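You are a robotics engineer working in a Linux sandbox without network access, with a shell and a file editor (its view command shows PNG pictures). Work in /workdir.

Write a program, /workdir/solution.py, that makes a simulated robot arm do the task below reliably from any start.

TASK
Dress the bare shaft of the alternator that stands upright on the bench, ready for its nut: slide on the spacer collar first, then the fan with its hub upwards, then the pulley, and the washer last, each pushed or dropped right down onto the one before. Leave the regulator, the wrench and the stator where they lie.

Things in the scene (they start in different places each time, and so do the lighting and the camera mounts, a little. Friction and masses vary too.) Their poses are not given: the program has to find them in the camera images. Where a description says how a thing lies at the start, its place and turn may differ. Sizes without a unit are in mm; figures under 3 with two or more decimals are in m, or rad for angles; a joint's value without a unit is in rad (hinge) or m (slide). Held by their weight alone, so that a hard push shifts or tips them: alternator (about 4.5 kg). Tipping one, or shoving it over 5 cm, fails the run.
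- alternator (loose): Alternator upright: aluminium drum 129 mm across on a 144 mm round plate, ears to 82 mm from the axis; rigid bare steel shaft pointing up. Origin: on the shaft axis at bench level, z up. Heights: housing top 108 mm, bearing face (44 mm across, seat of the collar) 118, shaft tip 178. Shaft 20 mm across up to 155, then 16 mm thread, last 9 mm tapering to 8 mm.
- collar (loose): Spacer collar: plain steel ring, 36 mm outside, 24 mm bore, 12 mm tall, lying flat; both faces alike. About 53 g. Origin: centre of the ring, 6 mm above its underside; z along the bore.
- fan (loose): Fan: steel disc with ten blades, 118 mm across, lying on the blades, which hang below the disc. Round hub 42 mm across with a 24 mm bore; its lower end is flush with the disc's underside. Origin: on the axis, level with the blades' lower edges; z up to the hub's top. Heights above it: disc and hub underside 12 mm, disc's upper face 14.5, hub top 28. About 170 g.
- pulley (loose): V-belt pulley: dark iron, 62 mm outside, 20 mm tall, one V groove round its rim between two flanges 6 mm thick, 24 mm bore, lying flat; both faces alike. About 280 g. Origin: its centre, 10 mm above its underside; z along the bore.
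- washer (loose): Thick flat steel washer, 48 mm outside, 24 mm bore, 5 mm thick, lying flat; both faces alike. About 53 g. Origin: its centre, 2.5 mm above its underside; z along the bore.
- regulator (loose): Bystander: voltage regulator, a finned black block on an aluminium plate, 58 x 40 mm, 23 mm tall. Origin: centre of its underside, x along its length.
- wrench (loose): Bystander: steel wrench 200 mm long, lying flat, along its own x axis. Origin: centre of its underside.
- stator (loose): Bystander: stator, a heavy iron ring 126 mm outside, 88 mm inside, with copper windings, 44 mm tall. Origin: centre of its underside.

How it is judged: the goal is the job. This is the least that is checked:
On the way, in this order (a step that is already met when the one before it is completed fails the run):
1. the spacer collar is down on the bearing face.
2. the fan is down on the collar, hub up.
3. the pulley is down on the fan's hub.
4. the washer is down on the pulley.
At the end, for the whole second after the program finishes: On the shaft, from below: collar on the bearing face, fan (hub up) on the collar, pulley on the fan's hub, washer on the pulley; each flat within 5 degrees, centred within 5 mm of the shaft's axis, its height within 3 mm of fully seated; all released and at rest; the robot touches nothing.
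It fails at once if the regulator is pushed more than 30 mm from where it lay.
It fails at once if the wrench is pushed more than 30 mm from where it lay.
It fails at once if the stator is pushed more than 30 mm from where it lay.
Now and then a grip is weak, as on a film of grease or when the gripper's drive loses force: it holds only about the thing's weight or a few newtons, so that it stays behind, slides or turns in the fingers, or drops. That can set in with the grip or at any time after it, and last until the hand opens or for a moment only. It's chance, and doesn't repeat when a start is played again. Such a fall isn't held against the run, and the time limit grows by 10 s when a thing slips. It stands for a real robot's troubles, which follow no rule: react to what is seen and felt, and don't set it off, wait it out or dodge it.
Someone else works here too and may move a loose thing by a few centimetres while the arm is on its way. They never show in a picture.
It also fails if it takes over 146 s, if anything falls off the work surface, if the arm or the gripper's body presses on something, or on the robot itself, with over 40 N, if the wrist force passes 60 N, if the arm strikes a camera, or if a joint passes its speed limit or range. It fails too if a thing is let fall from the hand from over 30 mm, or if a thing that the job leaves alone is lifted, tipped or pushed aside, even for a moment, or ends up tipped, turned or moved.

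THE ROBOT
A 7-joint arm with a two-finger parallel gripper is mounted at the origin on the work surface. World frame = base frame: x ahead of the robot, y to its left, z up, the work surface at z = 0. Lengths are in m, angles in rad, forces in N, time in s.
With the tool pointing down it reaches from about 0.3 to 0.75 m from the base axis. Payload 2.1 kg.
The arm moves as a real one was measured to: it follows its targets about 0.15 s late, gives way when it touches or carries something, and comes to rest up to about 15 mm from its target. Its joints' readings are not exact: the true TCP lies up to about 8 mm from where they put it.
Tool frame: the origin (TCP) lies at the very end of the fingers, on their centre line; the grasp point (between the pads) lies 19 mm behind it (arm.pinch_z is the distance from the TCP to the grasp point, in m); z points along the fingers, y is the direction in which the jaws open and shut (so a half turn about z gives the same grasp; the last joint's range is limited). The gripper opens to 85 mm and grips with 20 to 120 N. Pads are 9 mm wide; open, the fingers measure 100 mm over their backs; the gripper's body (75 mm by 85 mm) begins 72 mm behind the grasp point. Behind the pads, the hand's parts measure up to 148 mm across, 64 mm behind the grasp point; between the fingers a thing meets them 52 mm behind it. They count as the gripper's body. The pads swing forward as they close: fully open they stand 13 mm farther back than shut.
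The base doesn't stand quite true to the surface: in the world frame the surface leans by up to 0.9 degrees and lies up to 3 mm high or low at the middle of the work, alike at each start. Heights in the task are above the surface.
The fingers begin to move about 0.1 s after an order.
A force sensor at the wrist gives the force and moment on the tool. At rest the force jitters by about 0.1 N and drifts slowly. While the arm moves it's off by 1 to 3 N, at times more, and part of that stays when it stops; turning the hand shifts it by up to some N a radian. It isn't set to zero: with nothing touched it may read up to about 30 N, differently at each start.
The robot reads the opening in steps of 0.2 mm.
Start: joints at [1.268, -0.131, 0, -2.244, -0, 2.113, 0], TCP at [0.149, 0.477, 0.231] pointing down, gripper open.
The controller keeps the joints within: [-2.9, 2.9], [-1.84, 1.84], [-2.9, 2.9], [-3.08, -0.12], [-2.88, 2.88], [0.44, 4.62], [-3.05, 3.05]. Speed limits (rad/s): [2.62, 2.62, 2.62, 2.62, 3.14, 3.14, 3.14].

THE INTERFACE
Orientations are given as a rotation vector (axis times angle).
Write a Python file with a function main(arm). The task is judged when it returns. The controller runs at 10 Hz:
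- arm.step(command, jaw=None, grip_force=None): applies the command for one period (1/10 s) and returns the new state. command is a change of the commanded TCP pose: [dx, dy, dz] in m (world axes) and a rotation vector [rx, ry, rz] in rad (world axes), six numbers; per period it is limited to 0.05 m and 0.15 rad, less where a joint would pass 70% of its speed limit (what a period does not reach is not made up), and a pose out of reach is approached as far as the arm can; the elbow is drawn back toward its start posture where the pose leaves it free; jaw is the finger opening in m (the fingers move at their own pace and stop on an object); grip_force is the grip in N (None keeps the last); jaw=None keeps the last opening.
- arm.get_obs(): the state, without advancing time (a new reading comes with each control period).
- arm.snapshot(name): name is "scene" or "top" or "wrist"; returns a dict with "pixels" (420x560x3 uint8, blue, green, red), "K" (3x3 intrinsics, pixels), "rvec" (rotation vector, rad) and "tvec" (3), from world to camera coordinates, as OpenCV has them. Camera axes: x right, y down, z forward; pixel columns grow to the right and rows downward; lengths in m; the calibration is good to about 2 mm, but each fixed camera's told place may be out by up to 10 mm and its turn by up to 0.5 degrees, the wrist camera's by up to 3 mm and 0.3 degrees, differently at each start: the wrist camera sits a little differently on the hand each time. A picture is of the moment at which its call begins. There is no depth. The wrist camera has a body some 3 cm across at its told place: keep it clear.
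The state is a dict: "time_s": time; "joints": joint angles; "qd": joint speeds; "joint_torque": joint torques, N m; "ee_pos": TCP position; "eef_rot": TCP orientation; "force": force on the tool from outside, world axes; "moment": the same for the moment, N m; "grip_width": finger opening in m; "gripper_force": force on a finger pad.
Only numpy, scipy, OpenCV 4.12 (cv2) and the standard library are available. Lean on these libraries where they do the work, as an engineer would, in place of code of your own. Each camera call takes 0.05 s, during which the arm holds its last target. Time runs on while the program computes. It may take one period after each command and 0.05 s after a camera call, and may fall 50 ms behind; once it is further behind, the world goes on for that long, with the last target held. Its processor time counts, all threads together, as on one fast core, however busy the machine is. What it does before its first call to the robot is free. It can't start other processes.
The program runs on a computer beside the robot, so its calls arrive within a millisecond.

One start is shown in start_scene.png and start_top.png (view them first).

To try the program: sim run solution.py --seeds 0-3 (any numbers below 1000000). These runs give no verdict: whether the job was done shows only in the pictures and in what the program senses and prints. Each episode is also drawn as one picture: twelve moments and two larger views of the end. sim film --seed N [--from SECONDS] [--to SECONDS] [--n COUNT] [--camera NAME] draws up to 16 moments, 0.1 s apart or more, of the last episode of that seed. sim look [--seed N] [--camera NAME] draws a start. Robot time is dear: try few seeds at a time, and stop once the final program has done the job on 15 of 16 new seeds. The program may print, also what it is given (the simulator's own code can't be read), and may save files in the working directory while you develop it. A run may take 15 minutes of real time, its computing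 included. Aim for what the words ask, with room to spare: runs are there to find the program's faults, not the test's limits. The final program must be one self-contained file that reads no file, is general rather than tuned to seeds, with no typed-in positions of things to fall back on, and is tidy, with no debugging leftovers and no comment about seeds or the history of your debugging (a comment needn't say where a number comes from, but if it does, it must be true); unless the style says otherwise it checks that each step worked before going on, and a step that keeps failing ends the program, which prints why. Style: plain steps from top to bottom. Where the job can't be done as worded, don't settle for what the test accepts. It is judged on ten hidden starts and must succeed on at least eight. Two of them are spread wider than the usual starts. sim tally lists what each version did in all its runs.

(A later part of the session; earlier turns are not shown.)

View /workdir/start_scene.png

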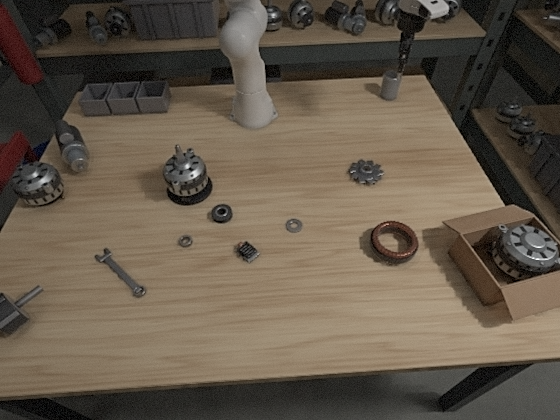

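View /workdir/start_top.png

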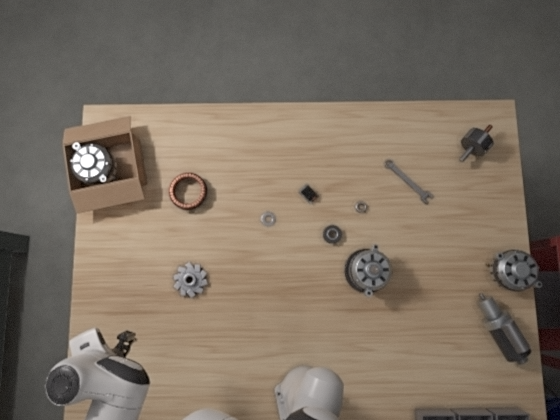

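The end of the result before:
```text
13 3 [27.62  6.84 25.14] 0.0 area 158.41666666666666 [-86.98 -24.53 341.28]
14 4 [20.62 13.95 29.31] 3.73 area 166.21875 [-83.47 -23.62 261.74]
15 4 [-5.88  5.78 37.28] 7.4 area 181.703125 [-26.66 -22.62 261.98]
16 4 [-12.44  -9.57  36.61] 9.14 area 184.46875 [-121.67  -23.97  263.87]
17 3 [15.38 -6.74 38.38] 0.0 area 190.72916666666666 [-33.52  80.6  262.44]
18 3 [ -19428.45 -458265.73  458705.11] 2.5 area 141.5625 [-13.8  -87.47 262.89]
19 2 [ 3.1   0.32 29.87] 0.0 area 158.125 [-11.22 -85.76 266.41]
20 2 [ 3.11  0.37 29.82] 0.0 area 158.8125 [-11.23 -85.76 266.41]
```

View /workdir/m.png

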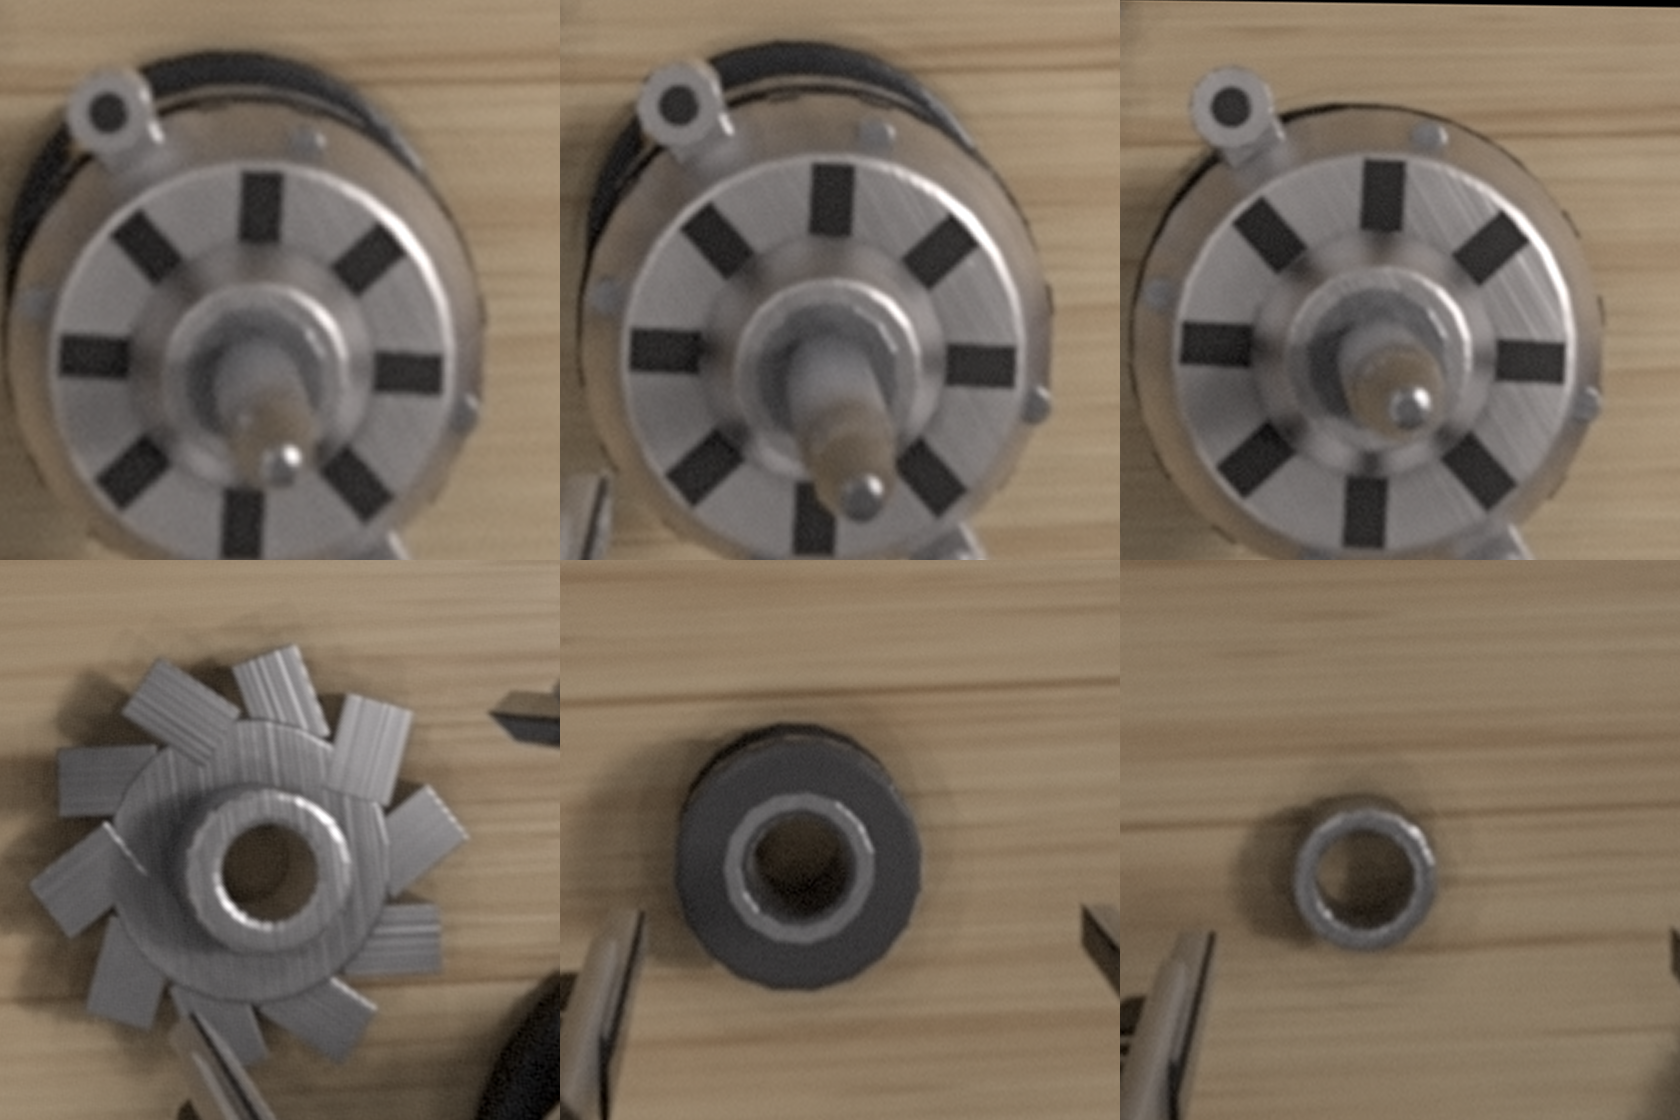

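```bash
cd /workdir; cat > vis.py <<'E'
import cv2,numpy as np
from scipy.spatial.transform import Rotation as R
from scipy.optimize import least_squares
from scipy.signal import fftconvolve
class View:
    def __init__(s,shot):
        s.img=shot['pixels'];s.K=np.array(shot['K']);s.R=R.from_rotvec(np.ravel(shot['rvec'])).as_matrix();s.c=-s.R.T@np.ravel(shot['tvec'])
        f=cv2.GaussianBlur(s.img.astype(np.float32),(0,0),.8)
        lum=np.log(f.mean(2)+12)
        warm=cv2.GaussianBlur(f[...,2]-f[...,0],(0,0),.6)/(cv2.GaussianBlur(f.mean(2),(0,0),1.2)+12)
        s.feat=np.dstack([lum,1.5*warm])
    def project(s,P):
        q=(P-s.c)@(s.K@s.R).T;return q[...,:2]/q[...,2:]
    def sample(s,img,P):
        return cv2.remap(img,s.project(P).astype(np.float32),None,cv2.INTER_LINEAR,borderMode=cv2.BORDER_REPLICATE)
def circles(*cs):
    a=np.linspace(0,2*np.pi,48,endpoint=False);n=np.c_[np.cos(a),np.sin(a),0*a]
    return np.vstack([n*r+[0,0,z] for r,z in cs]),np.vstack([n]*len(cs))
def slots(r0=.0305,r1=.048,w=.0052):
    P=[(r,s*w,0) for s in(-1,1) for r in np.linspace(r0+.003,r1-.003,5)]+[(r,t,0) for r in(r0,r1) for t in(-.002,0,.002)]
    N=[(0,1,0)]*10+[(1,0,0)]*6
    rs=[R.from_euler('z',k*np.pi/4) for k in range(8)]
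    return np.vstack([r.apply(P) for r in rs]),np.vstack([r.apply(N) for r in rs])
M=dict(washer=circles((.024,0),(.012,0)),collar=circles((.018,0),(.012,0)),pulley=circles((.031,0),(.0185,0),(.013,0)),fan=circles((.021,0),(.012,0),(.035,-.0135)),alt=slots())
CELL=.001
def search(v,model,guess,reach,turns=(0,)):
    P,N=model;m=int(np.abs(P[:,:2]).max()/CELL)+2;n=int(reach/CELL)
    a=np.arange(-n-m,n+m+1)*CELL;G=np.stack(np.meshgrid(a,a,[0],indexing='ij'),-1)[:,:,0]
    score=np.zeros((len(turns),2*n+1,2*n+1))
    for z in np.unique(P[:,2].round(4)):
        F=v.sample(v.feat,G+guess+[0,0,z]);gx,gy=np.gradient(F,axis=(0,1))
        g2=((gx+1j*gy)**2).sum(2);g2=g2/(np.abs(g2)+.04**2)
        k=np.abs(P[:,2]-z)<1e-4
        for t,turn in enumerate(turns):
            e=np.exp(1j*turn);p=(P[k,0]+1j*P[k,1])*e/CELL;nn=((N[k,0]+1j*N[k,1])*e)**2
            K=np.zeros((2*m+1,2*m+1),complex);np.add.at(K,(np.rint(p.real).astype(int)+m,np.rint(p.imag).astype(int)+m),nn.conj())
            score[t]+=fftconvolve(g2,K[::-1,::-1],'valid').real/len(P)
    t,i,j=np.unravel_index(score.argmax(),score.shape)
    return np.array([guess[0]+(i-n)*CELL,guess[1]+(j-n)*CELL,guess[2]]),turns[t],score.max()
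def fit(v,model,pos,turn=0,zs=.01,tilt=1e-4):
    P,N=model;x=np.r_[pos,0,0,turn];x0=x.copy()
    sig=np.array([1,1,zs,tilt,tilt,.1])
    place=lambda x,P:R.from_euler('zxy',x[[5,3,4]]).apply(P)+x[:3]
    for span in(.003,.002,.0015):
        s=np.arange(-span,span+1e-6,.00025);W=place(x,P);Nw=place(x,N)-x[:3]
        F=v.sample(v.feat,W[:,None]+s[None,:,None]*Nw[:,None])
        g=np.linalg.norm(F[:,2:]-F[:,:-2],axis=2)/.5;s=s[1:-1]
        k=(g*np.exp(-.5*(s/span)**2)).argmax(1);i=np.arange(len(P));kk=k.clip(1,len(s)-2)
        a,b,c=g[i,kk-1],g[i,kk],g[i,kk+1];ok=(b>=a)&(b>=c)&(b>.04)
        off=s[kk]+.00025*.5*(a-c)/np.minimum(a-2*b+c,-1e-9)*ok
        uv=v.project(W+off[:,None]*Nw);tan=v.project(W+.001*np.cross(Nw,place(x,np.array([0,0,1.]))-x[:3]))-v.project(W)
        nn=tan[:,::-1]*[1,-1]/np.linalg.norm(tan,axis=1)[:,None]
        res=lambda x:np.r_[((v.project(place(x,P))-uv)*nn).sum(1)[ok],(x-x0)/sig]
        r=least_squares(res,x,loss='soft_l1',f_scale=.7,x_scale=[.001]*3+[.03]*3,max_nfev=8);x=r.x
    return x,(np.abs(r.fun[:-6])<1.2).sum()/len(P),off*ok
if __name__=='__main__':
    import pickle,time
    np.set_printoptions(suppress=True,precision=2,linewidth=200)
    log,shots=pickle.load(open('p1.pkl','rb'))
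    G=dict(fan=(.55,.06,.028),washer=(.53,.335,.005),pulley=(.47,-.18,.02),collar=(.60,-.15,.012),alt=(.64,.19,.108),jaw=(.64,.19,.108))
    for t,s,o in shots[1:21]:
        n=t.rstrip('0125');g=np.array(G[n]);n=n.replace('jaw','alt');t0=time.time();v=View(s)
        p,turn,sc=search(v,M[n],g,.06,np.arange(12)*np.pi/48 if n=='alt' else(0,));t1=time.time()
        x,sup,off=fit(v,M[n],p,turn);t2=time.time()
        x2,_,_=fit(v,M[n],p,turn,zs=1e-5)
        x3,_,_=fit(v,M[n],p,turn,tilt=.3)
        print(t,p*1e3,'%.2f'%sc,x[:3]*1e3,'%.2f'%sup,'fixz',x2[:2]*1e3,'tilt',np.degrees(x3[3:5]),'%.2f %.2f'%(t1-t0,t2-t1),np.median(off.reshape(-1,48),axis=1)*1e3 if n!='alt' else np.array([np.median(off.reshape(8,16)[:,k]) for k in(slice(0,5),slice(5,10),slice(10,13),slice(13,16))])*1e3,
          [round(search(v,M[k],g,.03)[2],2) for k in ['collar','washer','pulley','fan']])
E
OMP_NUM_THREADS=1 python3 vis.py
```

```text
washer22 [533. 328.   5.] 0.82 [533.09 327.04   3.5 ] 0.62 fixz [532.69 327.26] tilt [-3.34 -0.35] 0.07 0.02 [0.01 0.  ] [np.float64(0.49), np.float64(0.82), np.float64(0.39), np.float64(0.45)]
washer10 [529. 332.   5.] 0.89 [528.86 331.58   4.78] 0.73 fixz [528.72 331.64] tilt [-1.54 -4.29] 0.04 0.01 [ 0.01 -0.1 ] [np.float64(0.45), np.float64(0.89), np.float64(0.37), np.float64(0.45)]
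washer05 [528. 333.   5.] 0.90 [528.22 332.58   3.63] 0.72 fixz [527.58 332.84] tilt [ 0.4  -2.47] 0.03 0.01 [ 0.   -0.09] [np.float64(0.45), np.float64(0.9), np.float64(0.37), np.float64(0.46)]
fan22 [561.  49.  28.] 0.63 [562.2   49.82  23.55] 0.42 fixz [561.5   49.01] tilt [-2.5  10.41] 0.03 0.02 [0. 0. 0.] [np.float64(0.69), np.float64(0.68), np.float64(0.54), np.float64(0.63)]
fan10 [558.  55.  28.] 0.64 [559.5   56.05  25.71] 0.51 fixz [558.96  55.3 ] tilt [1.   2.23] 0.03 0.01 [0. 0. 0.] [np.float64(0.68), np.float64(0.62), np.float64(0.55), np.float64(0.64)]
fan05 [558.  57.  28.] 0.60 [558.23  57.48  27.54] 0.53 fixz [558.15  57.32] tilt [1.   1.78] 0.03 0.01 [0. 0. 0.] [np.float64(0.68), np.float64(0.62), np.float64(0.54), np.float64(0.6)]
pulley22 [ 475. -199.   20.] 0.90 [ 474.77 -199.22   22.5 ] 0.60 fixz [ 475.37 -199.24] tilt [-6.26  3.19] 0.02 0.01 [0.   0.03 0.  ] [np.float64(0.89), np.float64(0.59), np.float64(0.9), np.float64(0.65)]
pulley10 [ 476. -193.   20.] 0.91 [ 473.88 -192.69   25.25] 0.49 fixz [ 475.87 -192.65] tilt [-5.62 -0.48] 0.02 0.01 [0. 0. 0.] [np.float64(0.89), np.float64(0.58), np.float64(0.91), np.float64(0.64)]
pulley05 [ 477. -190.   20.] 0.89 [ 474.12 -190.53   24.39] 0.41 fixz [ 476.37 -190.53] tilt [-3.55 -0.8 ] 0.02 0.01 [0. 0. 0.] [np.float64(0.85), np.float64(0.51), np.float64(0.89), np.float64(0.63)]
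collar22 [ 609. -167.   12.] 0.86 [ 610.74 -166.98    7.14] 0.70 fixz [ 609.58 -167.14] tilt [2.45 0.99] 0.02 0.01 [0. 0.] [np.float64(0.86), np.float64(0.63), np.float64(0.57), np.float64(0.51)]
collar10 [ 609. -161.   12.] 0.92 [ 609.78 -160.87   11.46] 0.69 fixz [ 609.58 -160.91] tilt [-1.6  -0.75] 0.02 0.02 [0. 0.] [np.float64(0.92), np.float64(0.65), np.float64(0.63), np.float64(0.5)]
collar05 [ 609. -159.   12.] 0.93 [ 609.57 -158.82   12.31] 0.76 fixz [ 609.68 -158.79] tilt [-2.58 -1.07] 0.02 0.01 [0.   0.08] [np.float64(0.93), np.float64(0.6), np.float64(0.65), np.float64(0.48)]
alt [661. 183. 108.] 0.95 [661.58 182.77 107.56] 0.59 fixz [661.41 182.72] tilt [-0.88 -2.82] 0.08 0.01 [ 0.12 -0.01  0.09  0.  ] [np.float64(0.39), np.float64(0.39), np.float64(0.25), np.float64(0.29)]
alt [660. 186. 108.] 0.91 [658.99 185.62 109.82] 0.68 fixz [659.55 185.78] tilt [-1.38 -1.92] 0.08 0.02 [ 0.13  0.    0.   -0.02] [np.float64(0.37), np.float64(0.38), np.float64(0.35), np.float64(0.29)]
alt [658. 183. 108.] 0.95 [658.3  183.4  108.17] 0.69 fixz [658.32 183.41] tilt [-1.27 -2.08] 0.06 0.01 [ 0.04 -0.11  0.    0.  ] [np.float64(0.46), np.float64(0.41), np.float64(0.27), np.float64(0.25)]
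alt [661. 187. 108.] 0.87 [659.23 187.1  110.72] 0.61 fixz [660.53 187.3 ] tilt [-1.11 -1.91] 0.07 0.01 [0. 0. 0. 0.] [np.float64(0.37), np.float64(0.38), np.float64(0.33), np.float64(0.27)]
alt [656. 182. 108.] 0.89 [654.98 182.97 110.06] 0.73 fixz [655.36 182.33] tilt [-1.21 -0.64] 0.07 0.01 [ 0.12 -0.09  0.06  0.  ] [np.float64(0.34), np.float64(0.39), np.float64(0.28), np.float64(0.3)]
alt [658. 189. 108.] 0.86 [657.62 189.13 110.05] 0.64 fixz [657.8  189.63] tilt [-1.98 -2.52] 0.08 0.02 [0.13 0.   0.23 0.  ] [np.float64(0.34), np.float64(0.32), np.float64(0.27), np.float64(0.29)]
jaw [658. 189. 108.] 0.84 [657.5  189.08 109.13] 0.62 fixz [657.56 189.37] tilt [-2.25 -2.01] 0.08 0.02 [ 0.06 -0.01  0.    0.  ] [np.float64(0.34), np.float64(0.33), np.float64(0.26), np.float64(0.27)]
jaw [658. 189. 108.] 0.85 [657.48 189.26 108.84] 0.64 fixz [657.57 189.47] tilt [-1.47 -1.89] 0.07 0.01 [ 0.08 -0.08  0.    0.  ] [np.float64(0.35), np.float64(0.32), np.float64(0.26), np.float64(0.27)]
```

```bash
cd /workdir; cat > ba.py <<'E'
import pickle,sys
from vis import *
np.set_printoptions(suppress=True,precision=2,linewidth=200)
DH=[(0,.333,0),(0,0,-1),(0,.316,1),(.0825,0,1),(-.0825,.384,-1),(0,0,1),(.088,0,1)]
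def fk(q):
    T=np.eye(4)
    for (a,d,k),t in zip(DH,q):
        ca,sa=np.cos(k*np.pi/2),np.sin(k*np.pi/2);c,s=np.cos(t),np.sin(t)
        T=T@np.array([[c,-s,0,a],[s*ca,c*ca,-sa,-d*sa],[s*sa,c*sa,ca,d*ca],[0,0,0,1]])
    return T
def H(r,p):
    T=np.eye(4);T[:3,:3]=R.from_rotvec(r).as_matrix();T[:3,3]=p;return T
if __name__=='__main__':
    log,shots=pickle.load(open('p1.pkl','rb'))
    for l in log[::100]:
        T=np.linalg.inv(fk(l['joints']))@H(l['eef_rot'],l['ee_pos']);print(T[:3,3]*1e3,np.degrees(R.from_matrix(T[:3,:3]).as_rotvec()),l['joints'])
    G=dict(fan=(.558,.055,.028),washer=(.53,.332,.005),pulley=(.476,-.193,.02),collar=(.609,-.161,.012),alt=(.659,.186,.108))
    names=list(G);O=[]
    for t,s,o in shots[1:21]:
        v=View(s)
        for n in names:
            uv=v.project(np.array(G[n]))
            if not(40<uv[0]<520 and 40<uv[1]<275):continue
            p,turn,sc=search(v,M[n],np.array(G[n]),.02,np.arange(12)*np.pi/48 if n=='alt' else(0,))
            x,sup,off=fit(v,M[n],p,turn,tilt=.03)
            if sc<.55: continue
            C=np.linalg.inv(H(s['rvec'],s['tvec']));pc=v.R@(x[:3]-v.c)
            O.append((n,o['joints'],np.linalg.inv(fk(o['joints']))@C,pc,t,np.array(o['joint_torque'])))
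    def res(x,pr=True):
        r=[]
        for n,q,mount,pc,t,tau in O:
            C=fk(q+x[:7])@mount@H(x[7:10],x[10:13]);k=names.index(n);xy=x[16+2*k:18+2*k]
            P=np.r_[xy,G[n][2]+x[13]+x[14:16]@(xy-[.55,0])];e=np.linalg.solve(C,np.r_[P,1])[:3]
            r.append(np.r_[(e[:2]/e[2]-pc[:2]/pc[2])*pc[2]/.0004,(e[2]-pc[2])/(.001 if n=='alt' else .005)])
        if not pr: return np.array(r)
        return np.r_[np.ravel(r),x[:16]/np.r_[[.015]*7,[.003]*3,[.002]*3,.003,.01,.01]]
    r=least_squares(res,np.r_[np.zeros(16),np.ravel([G[n][:2] for n in names])],x_scale=.01,loss='soft_l1');x=r.x
    sd=np.sqrt(np.diag(np.linalg.inv(r.jac.T@r.jac)))
    print('dq',np.degrees(x[:7]),np.degrees(sd[:7]),'\nmount',np.degrees(x[7:10]),x[10:13]*1e3,sd[10:13]*1e3,'table',x[13]*1e3,np.degrees(x[14:16]),np.degrees(sd[14:16]))
    for o,e in zip(O,res(x,False)):print(o[4],o[0],e*[.4,.4,1 if o[0]=='alt' else 5],(o[3]/o[3][2]*406)[:2].round())
    for l in log[::100]:
        T=H(l['eef_rot'],l['ee_pos']);T2=fk(l['joints']+x[:7])@np.linalg.inv(fk(l['joints']))@T
        print((T2-T)[:3,3]*1e3,np.degrees(R.from_matrix(T2[:3,:3]@T[:3,:3].T).as_rotvec()))
E
OMP_NUM_THREADS=1 python3 ba.py
```

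```text
[  0.    -0.   298.43] [0. 0. 0.] [ 1.27 -0.13 -0.   -2.25  0.    2.11 -0.  ]
[  0.    -0.   298.43] [0. 0. 0.] [ 0.3   0.05 -0.11 -2.    0.02  2.03 -0.33]
[  0.    -0.   298.43] [0. 0. 0.] [-0.28  0.19 -0.08 -2.39  0.    2.56 -0.36]
[ -0.    -0.   298.43] [ 0. -0.  0.] [ 0.19  0.34  0.12 -1.52 -0.04  1.87  0.3 ]
[ -0.    -0.   298.43] [ 0. -0.  0.] [ 0.21  0.38  0.09 -1.66 -0.03  2.05  0.3 ]
[  0.    -0.   298.43] [0. 0. 0.] [ 0.27  0.42  0.03 -1.61 -0.02  2.03 -0.89]
[  0.    -0.   298.43] [0. 0. 0.] [ 0.29  0.4   0.01 -1.62 -0.02  2.02 -0.89]
dq [ 0.   -0.26 -0.   -0.21  1.48 -0.53  0.54] [0.86 0.23 0.29 0.21 0.09 0.12 0.24] 
mount [-0.01  0.18  0.06] [-0.17 -3.5  -0.32] [0.63 0.73 1.67] table -0.1972829778570237 [ 0.48 -0.1 ] [0.37 0.16]
washer22 washer [-0.05  0.09 -1.91] [ 16. -38.]
washer10 washer [0.04 0.15 0.36] [39.  3.]
washer05 washer [-0.01 -0.26 -1.04] [42. 29.]
fan22 fan [ 0.22  0.07 -8.2 ] [ -1. -33.]
fan22 collar [ 0.08 -0.27 -9.57] [-213. -153.]
fan10 fan [ 0.1   0.05 -3.64] [16. 23.]
fan05 fan [-0.13 -0.01 -2.41] [26. 56.]
pulley22 pulley [-0.   -0.01  2.44] [ -1. -34.]
pulley10 pulley [0.08 0.24 3.78] [17. 26.]
pulley05 pulley [-0.08 -0.27  4.25] [24. 57.]
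collar22 fan [-0.24 -0.16  0.5 ] [231. -89.]
collar22 collar [ 0.09  0.2  -6.48] [  4. -35.]
collar10 collar [ 0.08  0.11 -1.52] [12. 25.]
collar05 collar [-0.05 -0.05 -1.17] [19. 54.]
alt fan [ 0.03  0.22 -5.99] [-128. -120.]
alt washer [ 0.21 -0.05 -8.18] [ 145. -154.]
alt alt [ 0.01 -0.16 -3.07] [14. -4.]
alt fan [-0.21 -0.37 -3.64] [-144. -108.]
alt washer [-0.05  0.11 -6.1 ] [ 189. -152.]
alt alt [-0.06 -0.29  0.22] [30. 37.]
alt alt [0.08 0.7  0.43] [ 27. -62.]
alt fan [ 0.2   0.34 -2.01] [-133.  -63.]
alt washer [-0.05  0.14 -4.19] [ 190. -105.]
alt alt [-0.17 -0.23  0.67] [54. 11.]
alt washer [ 0.13 -0.11 -4.33] [181.  51.]
alt alt [ 0.06 -0.03  0.01] [ 9. 10.]
jaw alt [-0.16  0.   -0.08] [10. 16.]
jaw alt [-0.16 -0.04 -0.12] [10. 16.]
[-6.35 -2.02 -0.17] [-0.09  1.36 -1.3 ]
[-4.81  5.2   0.22] [ 1.22  0.73 -1.22]
[-2.5   3.52  0.14] [ 0.92  0.15 -1.8 ]
[-5.56  5.31  0.49] [ 1.18  0.9  -0.94]
[-5.18  4.45  0.51] [ 1.09  0.87 -1.19]
[-5.18  4.56  0.51] [ 1.12  0.86 -1.19]
[-5.19  4.66  0.45] [ 1.14  0.85 -1.18]
```

```bash
cd /workdir; mkdir -p rec; cat > solution.py <<'E'
"""Dress an alternator's shaft with its collar, fan, pulley and washer.

The steps are in main() at the end. Lengths are in m, angles in rad, forces in N.
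Positions are in the bench frame: the world frame, levelled on the bench top.
A hand pose is (x, y, z, yaw) of the TCP, with the fingers pointing down.
"""
from collections import namedtuple

import cv2
import numpy as np
from scipy.optimize import least_squares
from scipy.signal import fftconvolve
from scipy.spatial.transform import Rotation

cv2.setNumThreads(1)


class Trouble(Exception):
    """A step did not work; the message says why."""


# ---------------------------------------------------------------- the things

def circles(*radii_and_heights):
    """Points and normals of circular edges round the z axis."""
    a = np.linspace(0, 2 * np.pi, 48, endpoint=False)
    n = np.c_[np.cos(a), np.sin(a), 0 * a]
    return (np.vstack([n * r + [0, 0, z] for r, z in radii_and_heights]),
            np.vstack([n for _ in radii_and_heights]))


def vent_slots():
    """Points and normals of the edges of the eight dark slots in the housing's top."""
    points = [(r, y, 0) for y in (-.0052, .0052) for r in np.linspace(.0335, .045, 5)]
    points += [(r, y, 0) for r in (.0305, .048) for y in (-.002, 0, .002)]
    normals = [(0, 1, 0)] * 10 + [(1, 0, 0)] * 6
    turns = Rotation.from_euler('z', np.arange(8) * np.pi / 4)
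    return (np.vstack([t.apply(points) for t in turns]),
            np.vstack([t.apply(normals) for t in turns]))


# A thing's position is the centre of its top face, which lies `top` above its lowest point.
# radius: of its grey patch seen from above; edges: what the camera fits, about the top face;
# width: where it is gripped; ledge: height on which the fingertips land beside the grip;
# seat: height of its lowest point when it is down on the shaft.
Thing = namedtuple('Thing', 'name top radius edges width ledge seat', defaults=(0, 0, 0))
ALTERNATOR = Thing('alternator', .108, .064, vent_slots())
COLLAR = Thing('collar', .012, .018, circles((.018, 0), (.012, 0)), .036, 0, .118)
FAN = Thing('fan', .028, .055, circles((.021, 0), (.012, 0), (.035, -.0135)), .042, .0145, .118)
PULLEY = Thing('pulley', .020, .030, circles((.031, 0), (.0185, 0), (.013, 0)), .062, 0, .146)
WASHER = Thing('washer', .005, .024, circles((.024, 0), (.012, 0)), .048, 0, .166)
PARTS = (COLLAR, FAN, PULLEY, WASHER)
LARGEST_FIRST = (ALTERNATOR, FAN, PULLEY, WASHER, COLLAR)
BORE_RADIUS = .012
EAR_RADIUS = .082
SHAFT_TIP = .178

TRAVEL_Z = .22
CAMERA_BEHIND = .084        # the wrist camera's distance from the tool axis, along -x
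GRIP_FORCE = 70


# ---------------------------------------------------------------- geometry

def transform(rotvec, shift):
    t = np.eye(4)
    t[:3, :3] = Rotation.from_rotvec(np.ravel(rotvec)).as_matrix()
    t[:3, 3] = np.ravel(shift)
    return t


def flange(joints):
    """Forward kinematics up to the last joint, for one or many sets of joint angles."""
    links = ((0, .333, 0), (0, 0, -1), (0, .316, 1), (.0825, 0, 1),
             (-.0825, .384, -1), (0, 0, 1), (.088, 0, 1))
    t = np.eye(4)
    for (a, d, sa), q in zip(links, np.transpose(joints)):
        c, s, ca, o = np.cos(q), np.sin(q), 1 - abs(sa), 0 * q
        link = np.array([[c, -s, o, o + a], [s * ca, c * ca, o - sa, o - d * sa],
                         [s * sa, c * sa, o + ca, o + d * ca], [o, o, o, o + 1]])
        t = t @ np.moveaxis(link, (0, 1), (-2, -1))
    return t


def pointing_down(yaw):
    return Rotation.from_euler('xz', [np.pi, yaw])


def heading(angle):
    return np.array([np.cos(angle), np.sin(angle)])


def bearing(p):
    return np.arctan2(p[1], p[0])


def distance(p, q):
    return np.hypot(p[0] - q[0], p[1] - q[1])


def within_reach(xy, z):
    """The place xy, drawn in towards the base if the arm would be stretched straight there."""
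    reach = .088 + np.sqrt(.705 ** 2 - (z + .072) ** 2)
    return np.asarray(xy) * min(1, reach / np.hypot(*xy))


def tip_setback(opening):
    """How far behind the TCP the fingertips stand: they swing on an arc."""
    return .94 * (.0569 - np.sqrt(.05715 ** 2 - (opening / 2 - .0049) ** 2))


def grid(centre, half, cell, z):
    """A square of points at height z, as an array indexed by x, then y."""
    a = np.arange(-round(half / cell), round(half / cell) + 1) * cell
    x, y = np.meshgrid(centre[0] + a, centre[1] + a, indexing='ij')
    return np.dstack([x, y, np.full_like(x, z)])


# ---------------------------------------------------------------- vision

Sighting = namedtuple('Sighting', 'pos tilt score')


class View:
    """A picture with its camera's pose in the bench frame."""

    def __init__(self, shot, pose):
        self.pose, self.K = pose, np.asarray(shot['K'])
        bgr = shot['pixels'].astype(np.float32)
        light = bgr.mean(2)
        warmth = (cv2.GaussianBlur(bgr[..., 2] - bgr[..., 0], (0, 0), .7)
                  / (cv2.GaussianBlur(light, (0, 0), 1.4) + 6))
        self.light = cv2.GaussianBlur(light, (0, 0), .8)
        self.features = np.dstack([np.log(self.light + 12), 1.5 * warmth])
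        self.wood = warmth / np.median(warmth[warmth > .18])    # 1 on wood, 0 on grey metal

    def project(self, points):
        q = (points - self.pose[:3, 3]) @ self.pose[:3, :3] @ self.K.T
        return q[..., :2] / q[..., 2:]

    def sample(self, image, points):
        return cv2.remap(image, self.project(points).astype(np.float32), None,
                         cv2.INTER_LINEAR, borderMode=cv2.BORDER_REPLICATE)

    def shows(self, point):
        """Whether a point lies in the part of a wrist picture that is clear of the hand."""
        u, v = self.project(point)
        return 50 < u < 510 and 45 < v < 250


def match_patch(view, thing, centre, half, cell=.002):
    """Places round centre, and how well the thing's grey patch on wood fits at each (at most 1)."""
    rim = thing.radius + .012
    r = np.linalg.norm(grid((0, 0), rim, cell, 0), axis=2)
    hole = -1 if thing is ALTERNATOR else BORE_RADIUS
    patch = cv2.GaussianBlur(np.float32((r > hole) & (r < thing.radius)), (0, 0), .003 / cell)
    mask, m = np.float32(r < rim), len(r) // 2
    places = grid(centre, half + m * cell, cell, thing.top)
    grey = np.clip(1 - view.sample(view.wood, places), 0, 1)
    misfit = cv2.matchTemplate(grey, patch, cv2.TM_SQDIFF, mask=mask)
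    return places[m:-m, m:-m], 1 - misfit / (patch ** 2 * mask).sum()


def search_edges(view, thing, guess, half):
    """The place and turn near guess where the picture's edges run most like the thing's."""
    cell = .001
    points, normals = thing.edges
    turns = np.arange(12) * np.pi / 48 if thing is ALTERNATOR else [0]
    m = int(np.abs(points).max() / cell) + 2
    scores = 0
    for z in np.unique(points[:, 2]):
        places = grid(guess, half + m * cell, cell, guess[2] + z)
        gx, gy = np.gradient(view.sample(view.features, places), axis=(0, 1))
        slope = ((gx + 1j * gy) ** 2).sum(2)            # squared, so an edge's sign is ignored
        slope /= np.abs(slope) + .04 ** 2
        p, n = (a[points[:, 2] == z] @ [1, 1j, 0] for a in (points, normals))
        kernels = np.zeros((len(turns), 2 * m + 1, 2 * m + 1), complex)
        for kernel, spin in zip(kernels, np.exp(1j * np.array(turns))):
            i, j = (m - np.rint(a / cell).astype(int) for a in ((p * spin).real, (p * spin).imag))
            np.add.at(kernel, (i, j), np.conj(n * spin) ** 2)
        scores = scores + np.array([fftconvolve(slope, k, 'valid').real for k in kernels])
    t, i, j = np.unravel_index(scores.argmax(), scores.shape)
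    return np.r_[places[i + m, j + m, :2], guess[2]], turns[t], scores.max() / len(points)


def locate(view, thing, guess, half, z_doubt=.001, tilt_doubt=.02):
    """Find the thing within `half` of guess, and fit its edges to a fraction of a pixel."""
    points, normals = thing.edges
    pos, turn, score = search_edges(view, thing, guess, half)
    x = start = np.r_[pos, turn, 0, 0]
    doubt = np.array([1, 1, z_doubt, .1, tilt_doubt, tilt_doubt])
    rows, step = np.arange(len(points)), .00025
    for span in (.003, .002, .0015):
        spin = Rotation.from_euler('zxy', x[3:])
        p, n = spin.apply(points) + x[:3], spin.apply(normals)
        across = np.arange(-span, span + step / 2, step)
        profile = view.sample(view.features, p[:, None] + across[:, None] * n[:, None])
        slope, across = np.linalg.norm(profile[:, 2:] - profile[:, :-2], axis=2), across[1:-1]
        k = (slope * np.exp(-.5 * (across / span) ** 2)).argmax(1).clip(1, len(across) - 2)
        a, b, c = (slope[rows, k + d] for d in (-1, 0, 1))
        peak = (b >= a) & (b >= c) & (b > .02)
        shift = across[k] + peak * step * .5 * (a - c) / np.minimum(a - 2 * b + c, -1e-9)
        seen = view.project(p + shift[:, None] * n)
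        along = view.project(p + step * np.cross(n, spin.apply([0, 0, 1]))) - view.project(p)
        normal = along[:, ::-1] * [1, -1] / np.linalg.norm(along, axis=1, keepdims=True)

        def misfit(x):
            model = view.project(Rotation.from_euler('zxy', x[3:]).apply(points) + x[:3])
            return np.r_[((model - seen) * normal).sum(1)[peak], (x - start) / doubt]

        x = least_squares(misfit, x, loss='soft_l1', f_scale=.7, max_nfev=8,
                          x_scale=[.001] * 3 + [.03] * 3).x
    return Sighting(x[:3], np.hypot(*x[4:]), score)


def spot(view, thing, near, half, z_doubt=.001):
    """The position of a thing that lies on the bench within `half` of near, or None."""
    if thing is ALTERNATOR:
        seen = locate(view, thing, np.r_[near[:2], thing.top], half, z_doubt)
        print('   spot', thing.name, round(seen.score, 2), seen.pos.round(4))  # DEV
        return seen.pos if seen.score > .55 else None
    places, fit = match_patch(view, thing, near, half)
    best = places.reshape(-1, 3)[fit.argmax()]
    rival = max(match_patch(view, p, best, .004)[1].max() for p in PARTS if p is not thing)
    seen = locate(view, thing, best, .006, z_doubt)
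    print('   spot', thing.name, round(fit.max(), 2), round(rival, 2), round(seen.score, 2), seen.pos.round(4))  # DEV
    return seen.pos if fit.max() > max(.5, rival) and seen.score > .4 else None


# ---------------------------------------------------------------- the robot

class Robot:
    """The arm, with corrected readings and a feedback loop that trims away its friction."""

    def __init__(self, arm):
        self.arm, self.obs = arm, arm.get_obs()
        self.joint_offsets, self.mount_error, self.level = np.zeros(7), np.eye(4), np.eye(4)
        tcp = self.tcp()
        self.home = np.r_[tcp[:3, 3], bearing(tcp[:, 0])]
        self.targets = [self.home] * 3
        self.held = None

    def corrected(self, told):
        """The bench-frame pose of something on the hand, from the pose the readings give it."""
        q = self.obs['joints']
        return self.level @ flange(q + self.joint_offsets) @ np.linalg.solve(flange(q), told)

    def tcp(self):
        return self.corrected(transform(self.obs['eef_rot'], self.obs['ee_pos']))

    @property
    def target(self):
        return self.targets[-1].copy()

    def look(self, camera='wrist'):
        shot = self.arm.snapshot(camera)
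        pose = np.linalg.inv(transform(shot['rvec'], shot['tvec']))
        return View(shot, self.corrected(pose) @ self.mount_error if camera == 'wrist' else pose)

    def step(self, target, trim=(1, 1, 1), jaw=None):
        """One period towards target; trim says along which axes the feedback acts."""
        due = .55 * self.targets[0] + .45 * self.targets[1]     # the arm runs 0.15 s late
        tcp, change = self.tcp(), target - self.target
        rush = np.linalg.norm((self.targets[2] - self.targets[0]) * [1, 1, 1, .2]) / .02
        gain = .35 / (1 + rush ** 2)
        shift = change[:3] + gain * np.multiply(trim, due[:3] - tcp[:3, 3])
        twist = (pointing_down(due[3]) * Rotation.from_matrix(tcp[:3, :3].T)).as_rotvec()
        turn = [0, 0, change[3]] + .6 * gain * twist
        self.obs = self.arm.step(np.r_[shift, turn], jaw=jaw, grip_force=GRIP_FORCE)
        self.targets = self.targets[1:] + [np.array(target)]
        if self.held and abs(self.obs['grip_width'] - self.held.width) > .004:
            self.held = None
            raise Trouble('it slipped out of the fingers')

    def settle(self, tolerance=.001):
        for _ in range(15):
            before = self.tcp()[:3, 3]
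            self.step(self.target)
            now = self.tcp()[:3, 3]
            if (np.linalg.norm(now - self.target[:3]) < tolerance
                    and np.linalg.norm(now - before) < min(tolerance, .001)):
                return

    def move(self, xy, z, yaw=None, speed=.3, tolerance=.01, jaw=None):
        """Go smoothly to a pose, on an arc round the base, and settle there if given a tolerance."""
        start, xy = self.target, within_reach(xy[:2], z)
        yaw = start[3] if yaw is None else yaw
        a = np.array([np.hypot(*start[:2]), bearing(start), start[2], start[3]])
        b = np.array([np.hypot(*xy), bearing(xy), z, yaw])
        length = np.linalg.norm((b - a)[:3] * [1, max(a[0], b[0]), 1])
        seconds = max(length / speed, abs(yaw - start[3]) / .9, 2.2 * np.sqrt(length))
        for s in np.linspace(0, 1, int(seconds * 10) + 3)[1:]:
            r, angle, height, turn = a + s * s * (3 - 2 * s) * (b - a)
            self.step(np.r_[r * heading(angle), height, turn], jaw=jaw)
        if tolerance:
            self.settle(tolerance)

    def rise(self, z=TRAVEL_Z):
        if self.target[2] < z - .005:
            self.move(self.target, z, tolerance=None)

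    def set_jaw(self, opening):
        for i in range(12):
            before = self.obs['grip_width']
            self.step(self.target, trim=(0, 0, 0), jaw=opening)
            if i >= 2 and abs(self.obs['grip_width'] - before) < .0005:
                return

    def feel_down(self, slow_from, lowest, press=3.5):
        """Go down, giving way sideways, until something pushes back.

        Returns the TCP's height at the touch, or None if it met nothing above `lowest`.
        """
        free = self.obs['force']
        for _ in range(120):
            force, z = self.obs['force'] - free, self.tcp()[2, 3]
            if force[2] > press:
                print('   touch', round(z, 4), force.round(1), (self.tcp()[:3, 3] - self.target[:3]).round(4))  # DEV
                return z
            if z < lowest:
                break
            target = self.target
            sideways = np.hypot(*force[:2])
            if sideways > 1.5:
                target[:2] += force[:2] / sideways * min(.0002 * (sideways - 1), .001)
                print('   side', round(z, 4), force.round(1))  # DEV
            target[2] -= .003 if target[2] > slow_from and force[2] < 1.5 else .0012
            self.step(target, trim=(1, 1, .5 * (force[2] < 1)))
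        return None


# ---------------------------------------------------------------- steps

def survey(robot, things):
    """From the top camera: for each thing its likeliest places on the bench, best first."""
    view, found = robot.look('top'), {}
    for thing in things:
        places, fit = match_patch(view, thing, (.4, 0), .56, cell=.004)
        x, y = places[..., 0], places[..., 1]
        fit[(np.hypot(x, y) < .27) | (np.hypot(x, y) > .8) | (x < .15)] = -1
        for other in things[:len(found)]:
            taken = found[other.name][0]
            fit[np.hypot(x - taken[0], y - taken[1]) < other.radius + .5 * thing.radius] = -1
        found[thing.name] = []
        for _ in range(3):
            best = places.reshape(-1, 3)[fit.argmax()]
            print('   top', thing.name, best.round(3), round(fit.max(), 2))  # DEV
            found[thing.name].append(best)
            fit[np.hypot(x - best[0], y - best[1]) < .05] = -1
    return found


def calibrate(robot, places, yaw):
    """Fit the joints' offsets, the wrist camera's mount and the bench's lean to a few views.

    The views are of the alternator and the parts round it; the last one is taken at `yaw`.
    """
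    centre = places[ALTERNATOR.name][0][:2]
    outward, side = bearing(centre), np.sign(yaw - bearing(centre))
    marks, latest, seen = [], {}, []
    for z, turn, ahead in ((.36, -side * 1.5, .02), (.21, -side * 1.2, .03), (.21, 0, -.01),
                           (.38, side * .3, 0), (.21, side * 1.6, .05)):
        robot.move(centre + ahead * heading(outward + turn), z, outward + turn)
        view, q = robot.look(), robot.obs['joints']
        for thing in LARGEST_FIRST:
            guess = places[thing.name][0]
            pos = spot(view, thing, guess, .06, z_doubt=.02) if view.shows(guess) else None
            if pos is None or not view.shows(pos):
                continue
            if thing.name not in latest or distance(pos, guess) > .02:     # new, or moved since
                latest[thing.name] = len(marks)
                marks.append(np.r_[pos[:2], thing.top])
            places[thing.name][0] = np.r_[pos[:2], thing.top]
            seen.append((q, np.linalg.solve(flange(q), view.pose), latest[thing.name],
                         np.linalg.solve(view.pose, np.r_[pos, 1])[:3],
                         .0015 if thing is ALTERNATOR else .008))
        centre = places[ALTERNATOR.name][0][:2]
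    if ALTERNATOR.name not in latest:
        raise Trouble('the wrist camera does not see the alternator')
    joints, mounts, index, in_camera, depth_doubt = (np.array(a) for a in zip(*seen))
    marks = np.array(marks)
    doubt = np.r_[[.012] * 7, [.003] * 3, [.0018] * 3, .008, .008, .004]

    def unpack(x):
        level = transform([x[13], x[14], 0], [0, 0, x[15] + .5 * x[14]])
        return x[:7], transform(x[7:10], x[10:13]), level

    def misfit(x):
        offsets, mount_error, level = unpack(x)
        cameras = level @ flange(joints + offsets) @ mounts @ mount_error
        points = np.c_[x[16:].reshape(-1, 2), marks[:, 2]][index] - cameras[:, :3, 3]
        p = np.einsum('nji,nj->ni', cameras[:, :3, :3], points)
        lateral = p[:, :2] / p[:, 2:] - in_camera[:, :2] / in_camera[:, 2:]
        return np.r_[lateral.ravel() / .001, (p - in_camera)[:, 2] / depth_doubt, x[:16] / doubt]

    fit = least_squares(misfit, np.r_[np.zeros(16), marks[:, :2].ravel()], x_scale=.01,
                        loss='soft_l1', f_scale=2, max_nfev=25)
    robot.joint_offsets, robot.mount_error, robot.level = unpack(fit.x)
    print('   cal', len(seen), np.degrees(fit.x[:10]).round(2), (fit.x[10:13] * 1e3).round(1), np.degrees(fit.x[13:15]).round(2), round(fit.x[15] * 1e3, 1), 'rms', fit.fun[:2 * len(seen)].std().round(2), np.abs(fit.fun).max().round(1))  # DEV
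    for name, k in latest.items():
        places[name][0][:2] = fit.x[16:].reshape(-1, 2)[k]


def choose_yaw(view, part, pos, shaft, liked):
    """The yaw at which the fingers, the hand and its camera stay clearest of everything else."""
    cell, half = .002, .11
    places = grid(pos, half, cell, .01)
    wood, light = view.sample(view.wood, places), view.sample(view.light, places)
    taken = (wood < .5) | (wood > 2.2) | (light < .3 * np.median(light))
    taken &= np.linalg.norm(places[..., :2] - pos[:2], axis=2) > part.radius + .008
    taken = cv2.morphologyEx(np.uint8(taken), cv2.MORPH_OPEN, np.ones((2, 2), np.uint8))
    room = cv2.distanceTransform(1 - taken, cv2.DIST_L2, 5) * cell

    def merit(yaw):
        ahead, across = heading(yaw), heading(yaw + np.pi / 2)
        tips = np.outer([-1, 1], across) * (part.width / 2 + .012)
        fingers = room[tuple(np.rint((tips + half) / cell).astype(int).T)].min() - .008
        x, y = np.abs([ahead, across] @ (shaft[:2] - pos[:2]))
        hand = min(np.hypot(max(x - a, 0), max(y - b, 0))
                   for a, b in ((.038, .043), (.02, .074))) - EAR_RADIUS
        camera = distance(pos[:2] - CAMERA_BEHIND * ahead - .023 * across, shaft) - .05
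        return (min(hand, .025) + min(camera, .04) + (part is not FAN) * min(fingers, .025)
                + 4 * min(hand, fingers, camera, .004) - .002 * abs(yaw - liked))

    return max(bearing(pos) + np.arange(-2.7, 2.71, .1), key=merit)


def find_part(robot, part, places):
    """Look down on each likely place until the part is seen; returns the view and its position."""
    for place in places:
        yaw = bearing(place) + np.clip(robot.target[3] - bearing(robot.target), -1.2, 1.2)
        robot.rise()
        robot.move(place[:2] + .03 * heading(yaw), TRAVEL_Z, yaw, jaw=.085)
        view = robot.look()
        pos = spot(view, part, place, .08)
        if pos is not None:
            return view, pos
    return None, None


def pick(robot, part, pos, yaw):
    """Grip the part, fingertips just clear of what it lies on; returns its place in the hand."""
    opening = part.width + .012
    robot.move(pos, TRAVEL_Z, yaw, tolerance=None, jaw=opening)
    robot.move(pos, part.top + .025, tolerance=.004)
    seen = spot(robot.look(), part, pos, .05)
    if seen is None or distance(seen, pos) > .012:
        raise Trouble('it is no longer where it was seen')
    robot.move(seen, part.top + .005, tolerance=.0012)
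    expected = part.ledge - tip_setback(opening)
    touch = robot.feel_down(expected + .008, expected - .012)
    if touch is None or touch > expected + .012:
        raise Trouble('the fingers did not land beside it')
    ledge = touch + tip_setback(opening)
    print('   ledge err', round((ledge - part.ledge) * 1e3, 1))  # DEV
    robot.move(robot.target, ledge - tip_setback(part.width) + .0008, tolerance=.001)
    robot.set_jaw(0)
    print('   grip', robot.obs['grip_width'], robot.obs['gripper_force'])  # DEV
    if abs(robot.obs['grip_width'] - part.width) > .003:
        raise Trouble('the fingers did not close on it')
    robot.held = part
    top = np.r_[robot.tcp()[:2, 3], ledge - part.ledge + part.top, 1]
    return np.linalg.solve(robot.tcp(), top)[:3]


def check_grip(robot, view, part, in_hand):
    """The held part's place in the hand, as the camera sees it now."""
    tcp = robot.tcp()
    seen = locate(view, part, (tcp @ np.r_[in_hand, 1])[:3], .008, tilt_doubt=.2)
    now = np.linalg.solve(tcp, np.r_[seen.pos, 1])[:3]
    print('   in hand', (now * 1e3).round(1), (in_hand * 1e3).round(1), round(np.degrees(seen.tilt), 1), round(seen.score, 2))  # DEV
    return np.r_[now[:2], in_hand[2]]


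def find_shaft(view, shaft, fitted):
    """The shaft's place, from the housing's slots or, once they are covered, the top part."""
    if FAN not in fitted:
        return spot(view, ALTERNATOR, shaft, .06)
    part = fitted[-1]
    seen = locate(view, part, np.r_[shaft[:2], part.seat + part.top], .06)
    print('   stack', part.name, round(seen.score, 2), ((seen.pos - shaft) * 1e3).round(1))  # DEV
    return shaft if distance(seen.pos, shaft) < .004 else seen.pos


def thread(robot, part, in_hand, shaft, yaw):
    """Slide the held part down the shaft until it is felt to rest on its seat."""
    offset = pointing_down(yaw).apply(in_hand)
    xy, seated = shaft[:2] - offset[:2], part.seat + part.top - offset[2]
    above = SHAFT_TIP + part.top - part.ledge - offset[2] + .008
    robot.move(xy, TRAVEL_Z, yaw, tolerance=None)
    robot.move(xy, above, tolerance=.001)
    robot.look()  # DEV
    touch = robot.feel_down(seated + .008, seated - .006, press=5)
    print('   seat err', touch and round((touch - seated) * 1e3, 1))  # DEV
    robot.look()  # DEV
    if touch is None or touch > seated + .0045:
        raise Trouble('it did not go down to its seat')


def main(arm):
    robot = Robot(arm)
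    places = survey(robot, LARGEST_FIRST)
    centre = places[ALTERNATOR.name][0]
    yaw = bearing(centre) + 1.6 * (1 if centre[1] < 0 else -1)
    calibrate(robot, places, yaw)
    shaft = places[ALTERNATOR.name][0]
    for n, part in enumerate(PARTS):
        print(part.name, robot.obs['time_s'])
        view, pos = find_part(robot, part, places[part.name])
        in_hand = pick(robot, part, pos, choose_yaw(view, part, pos, shaft, robot.target[3]))
        robot.rise()
        robot.move(shaft[:2] + CAMERA_BEHIND * heading(yaw), TRAVEL_Z, yaw, tolerance=.004)
        view = robot.look()
        in_hand = check_grip(robot, view, part, in_hand)
        shaft = find_shaft(view, shaft, PARTS[:n])
        thread(robot, part, in_hand, shaft, yaw)
        robot.held = None
        robot.set_jaw(part.width + .016)
        robot.rise()
        robot.move(shaft[:2] + .04 * heading(yaw), TRAVEL_Z, yaw, jaw=.085)
        seen = locate(robot.look(), part, np.r_[shaft[:2], part.seat + part.top], .02, .01, .2)
        print('   placed', ((seen.pos - np.r_[shaft[:2], part.seat + part.top]) * 1e3).round(1), round(np.degrees(seen.tilt), 1), round(seen.score, 2))
E
cat > wrap.txt <<'E'

# ---- development recorder
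import pickle as _pk, traceback as _tb, hashlib as _h
np.set_printoptions(suppress=True, linewidth=200)
_main = main
class _Rec:
    def __init__(s, arm): s.a=arm; s.log=[]; s.shots=[]; s.pinch_z=arm.pinch_z; s.robot=None
    def get_obs(s): return s.a.get_obs()
    def step(s, c, jaw=None, grip_force=None):
        o=s.a.step(c,jaw=jaw,grip_force=grip_force); r=s.robot
        s.log.append(dict(o,cmd=np.array(c),jaw=jaw,tgt=r.target,tcp=r.tcp()[:3,3])); return o
    def snapshot(s,n): return s.a.snapshot(n)
_look=Robot.look; _init=Robot.__init__
def _l(self,camera='wrist'):
    snap=self.arm.a.snapshot; box=[]
    self.arm.snapshot=lambda n:(box.append(snap(n)),box[-1])[1]
    v=_look(self,camera); self.arm.shots.append(dict(shot=box[0],pose=v.pose,tcp=self.tcp(),obs=self.obs,cam=camera)); return v
def _i(self,arm): _init(self,arm); arm.robot=self
Robot.look=_l; Robot.__init__=_i
def main(arm):
    r=_Rec(arm); tag='%.4f'%abs(arm.get_obs()['force'][0])
    print('REC',tag)
    try: _main(r)
    except Exception: _tb.print_exc(file=__import__('sys').stdout)
    finally: _pk.dump((r.log,r.shots),open(f'rec/{tag}.pkl','wb'))
E
cat > run.sh <<'E'
#!/bin/bash
cat solution.py wrap.txt $2 > dev.py; sim run dev.py --seeds $1 | tee -a all.log
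E
cat > shots.py <<'E'
import pickle,cv2,numpy as np,sys
log,shots=pickle.load(open(f'rec/{sys.argv[1]}.pkl','rb'))
a,b=int(sys.argv[2]),int(sys.argv[3]);I=[]
for k,s in list(enumerate(shots))[a:b]:
    im=s['shot']['pixels'].copy();cv2.putText(im,'%d t=%.1f'%(k,s['obs']['time_s']),(5,20),0,.6,(0,255,0),2);I.append(im)
I+=[0*I[0]]*(-len(I)%3)
cv2.imwrite('m.png',np.vstack([np.hstack(I[k:k+3]) for k in range(0,len(I),3)]));print(len(shots))
E
chmod +x run.sh; time ./run.sh 0
```

```text
seed 0: ran (44.33 s, 0.62 s of it while the program computed)
  peaks (forces smoothed over 0.04 s; joint_speed as a share of its limit): {'wrist_N': 7.69, 'joint_speed': 0.36}
  printed:
    REC 7.6692
       top alternator [0.64  0.188 0.108] 0.89
       top alternator [0.536 0.056 0.108] 0.73
       top alternator [0.684 0.212 0.108] 0.59
       top fan [0.552 0.056 0.028] 0.93
       top fan [0.732 0.2   0.028] 0.47
       top fan [0.708 0.252 0.028] 0.46
       top pulley [ 0.472 -0.184  0.02 ] 0.87
       top pulley [0.524 0.332 0.02 ] 0.71
       top pulley [ 0.648 -0.036  0.02 ] 0.55
       top washer [0.524 0.336 0.005] 0.82
       top washer [ 0.656 -0.028  0.005] 0.59
       top washer [ 0.608 -0.152  0.005] 0.54
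       top collar [ 0.604 -0.152  0.012] 0.7
       top collar [0.292 0.52  0.012] 0.39
       top collar [0.244 0.472 0.012] 0.39
       spot alternator 0.93 [0.6592 0.1855 0.1053]
       spot fan 0.84 -0.1 0.61 [0.562  0.0457 0.0177]
       spot alternator 0.91 [0.6566 0.188  0.1084]
       spot alternator 0.88 [0.6588 0.1857 0.1081]
       spot washer 0.93 0.66 0.92 [ 0.5274  0.3276 -0.007 ]
       spot alternator 0.92 [0.6642 0.1799 0.103 ]
       spot fan 0.92 -0.11 0.58 [0.568  0.0381 0.016 ]
       spot washer 0.96 0.71 0.85 [ 0.5328  0.3209 -0.0064]
       spot alternator 0.95 [0.6534 0.1806 0.1069]
       cal 8 [ 0.   -0.1   0.11  0.15  1.49 -0.74  0.44  0.12  0.15  0.07] [-0.2 -2.9 -0.7] [0.01 0.13] 0.1 rms 0.64 3.5
    collar 11.3
       spot collar 0.9 0.61 0.89 [ 0.6038 -0.1522  0.0118]
       spot collar 0.76 0.56 0.91 [ 0.605  -0.1537  0.0116]
       touch 0.0011 [-2.2  0.7  4.1] [-0.0017  0.0005  0.0045]
       ledge err 3.9
       grip 0.033376 22.07226812839508
       in hand [ -0.8  -0.  -11.2] [ -0.    0.  -11.7] 1.7 0.74
       spot alternator 0.93 [0.6493 0.1942 0.1089]
       touch 0.1203 [-0.5 -0.2  6.3] [0.0007 0.0002 0.0084]
       seat err 2.0
       placed [ 1.2 -1.8  8.7] 8.9 0.47
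    fan 33.675
       spot fan 0.88 -0.09 0.63 [0.5522 0.0592 0.0279]
       spot fan 0.83 -0.05 0.64 [0.5524 0.0607 0.0327]
       touch 0.013 [-2.5 -0.   4.8] [0.0008 0.0002 0.0034]
       ledge err 2.5
       grip 0.038304 73.22079822421074
    Traceback (most recent call last):
      File "/workdir/dev.py", line 545, in main
        try: _main(r)
             ~~~~~^^^
      File "/workdir/dev.py", line 510, in main
        in_hand = pick(robot, part, pos, choose_yaw(view, part, pos, shaft, robot.target[3]))
      File "/workdir/dev.py", line 460, in pick
        raise Trouble('the fingers did not close on it')
    program.Trouble: the fingers did not close on it
seed 0 drawn, picture: /workdir/pics/film_3_0.png
1 run

real	1m37.464s
user	0m0.070s
sys	0m0.021s
```

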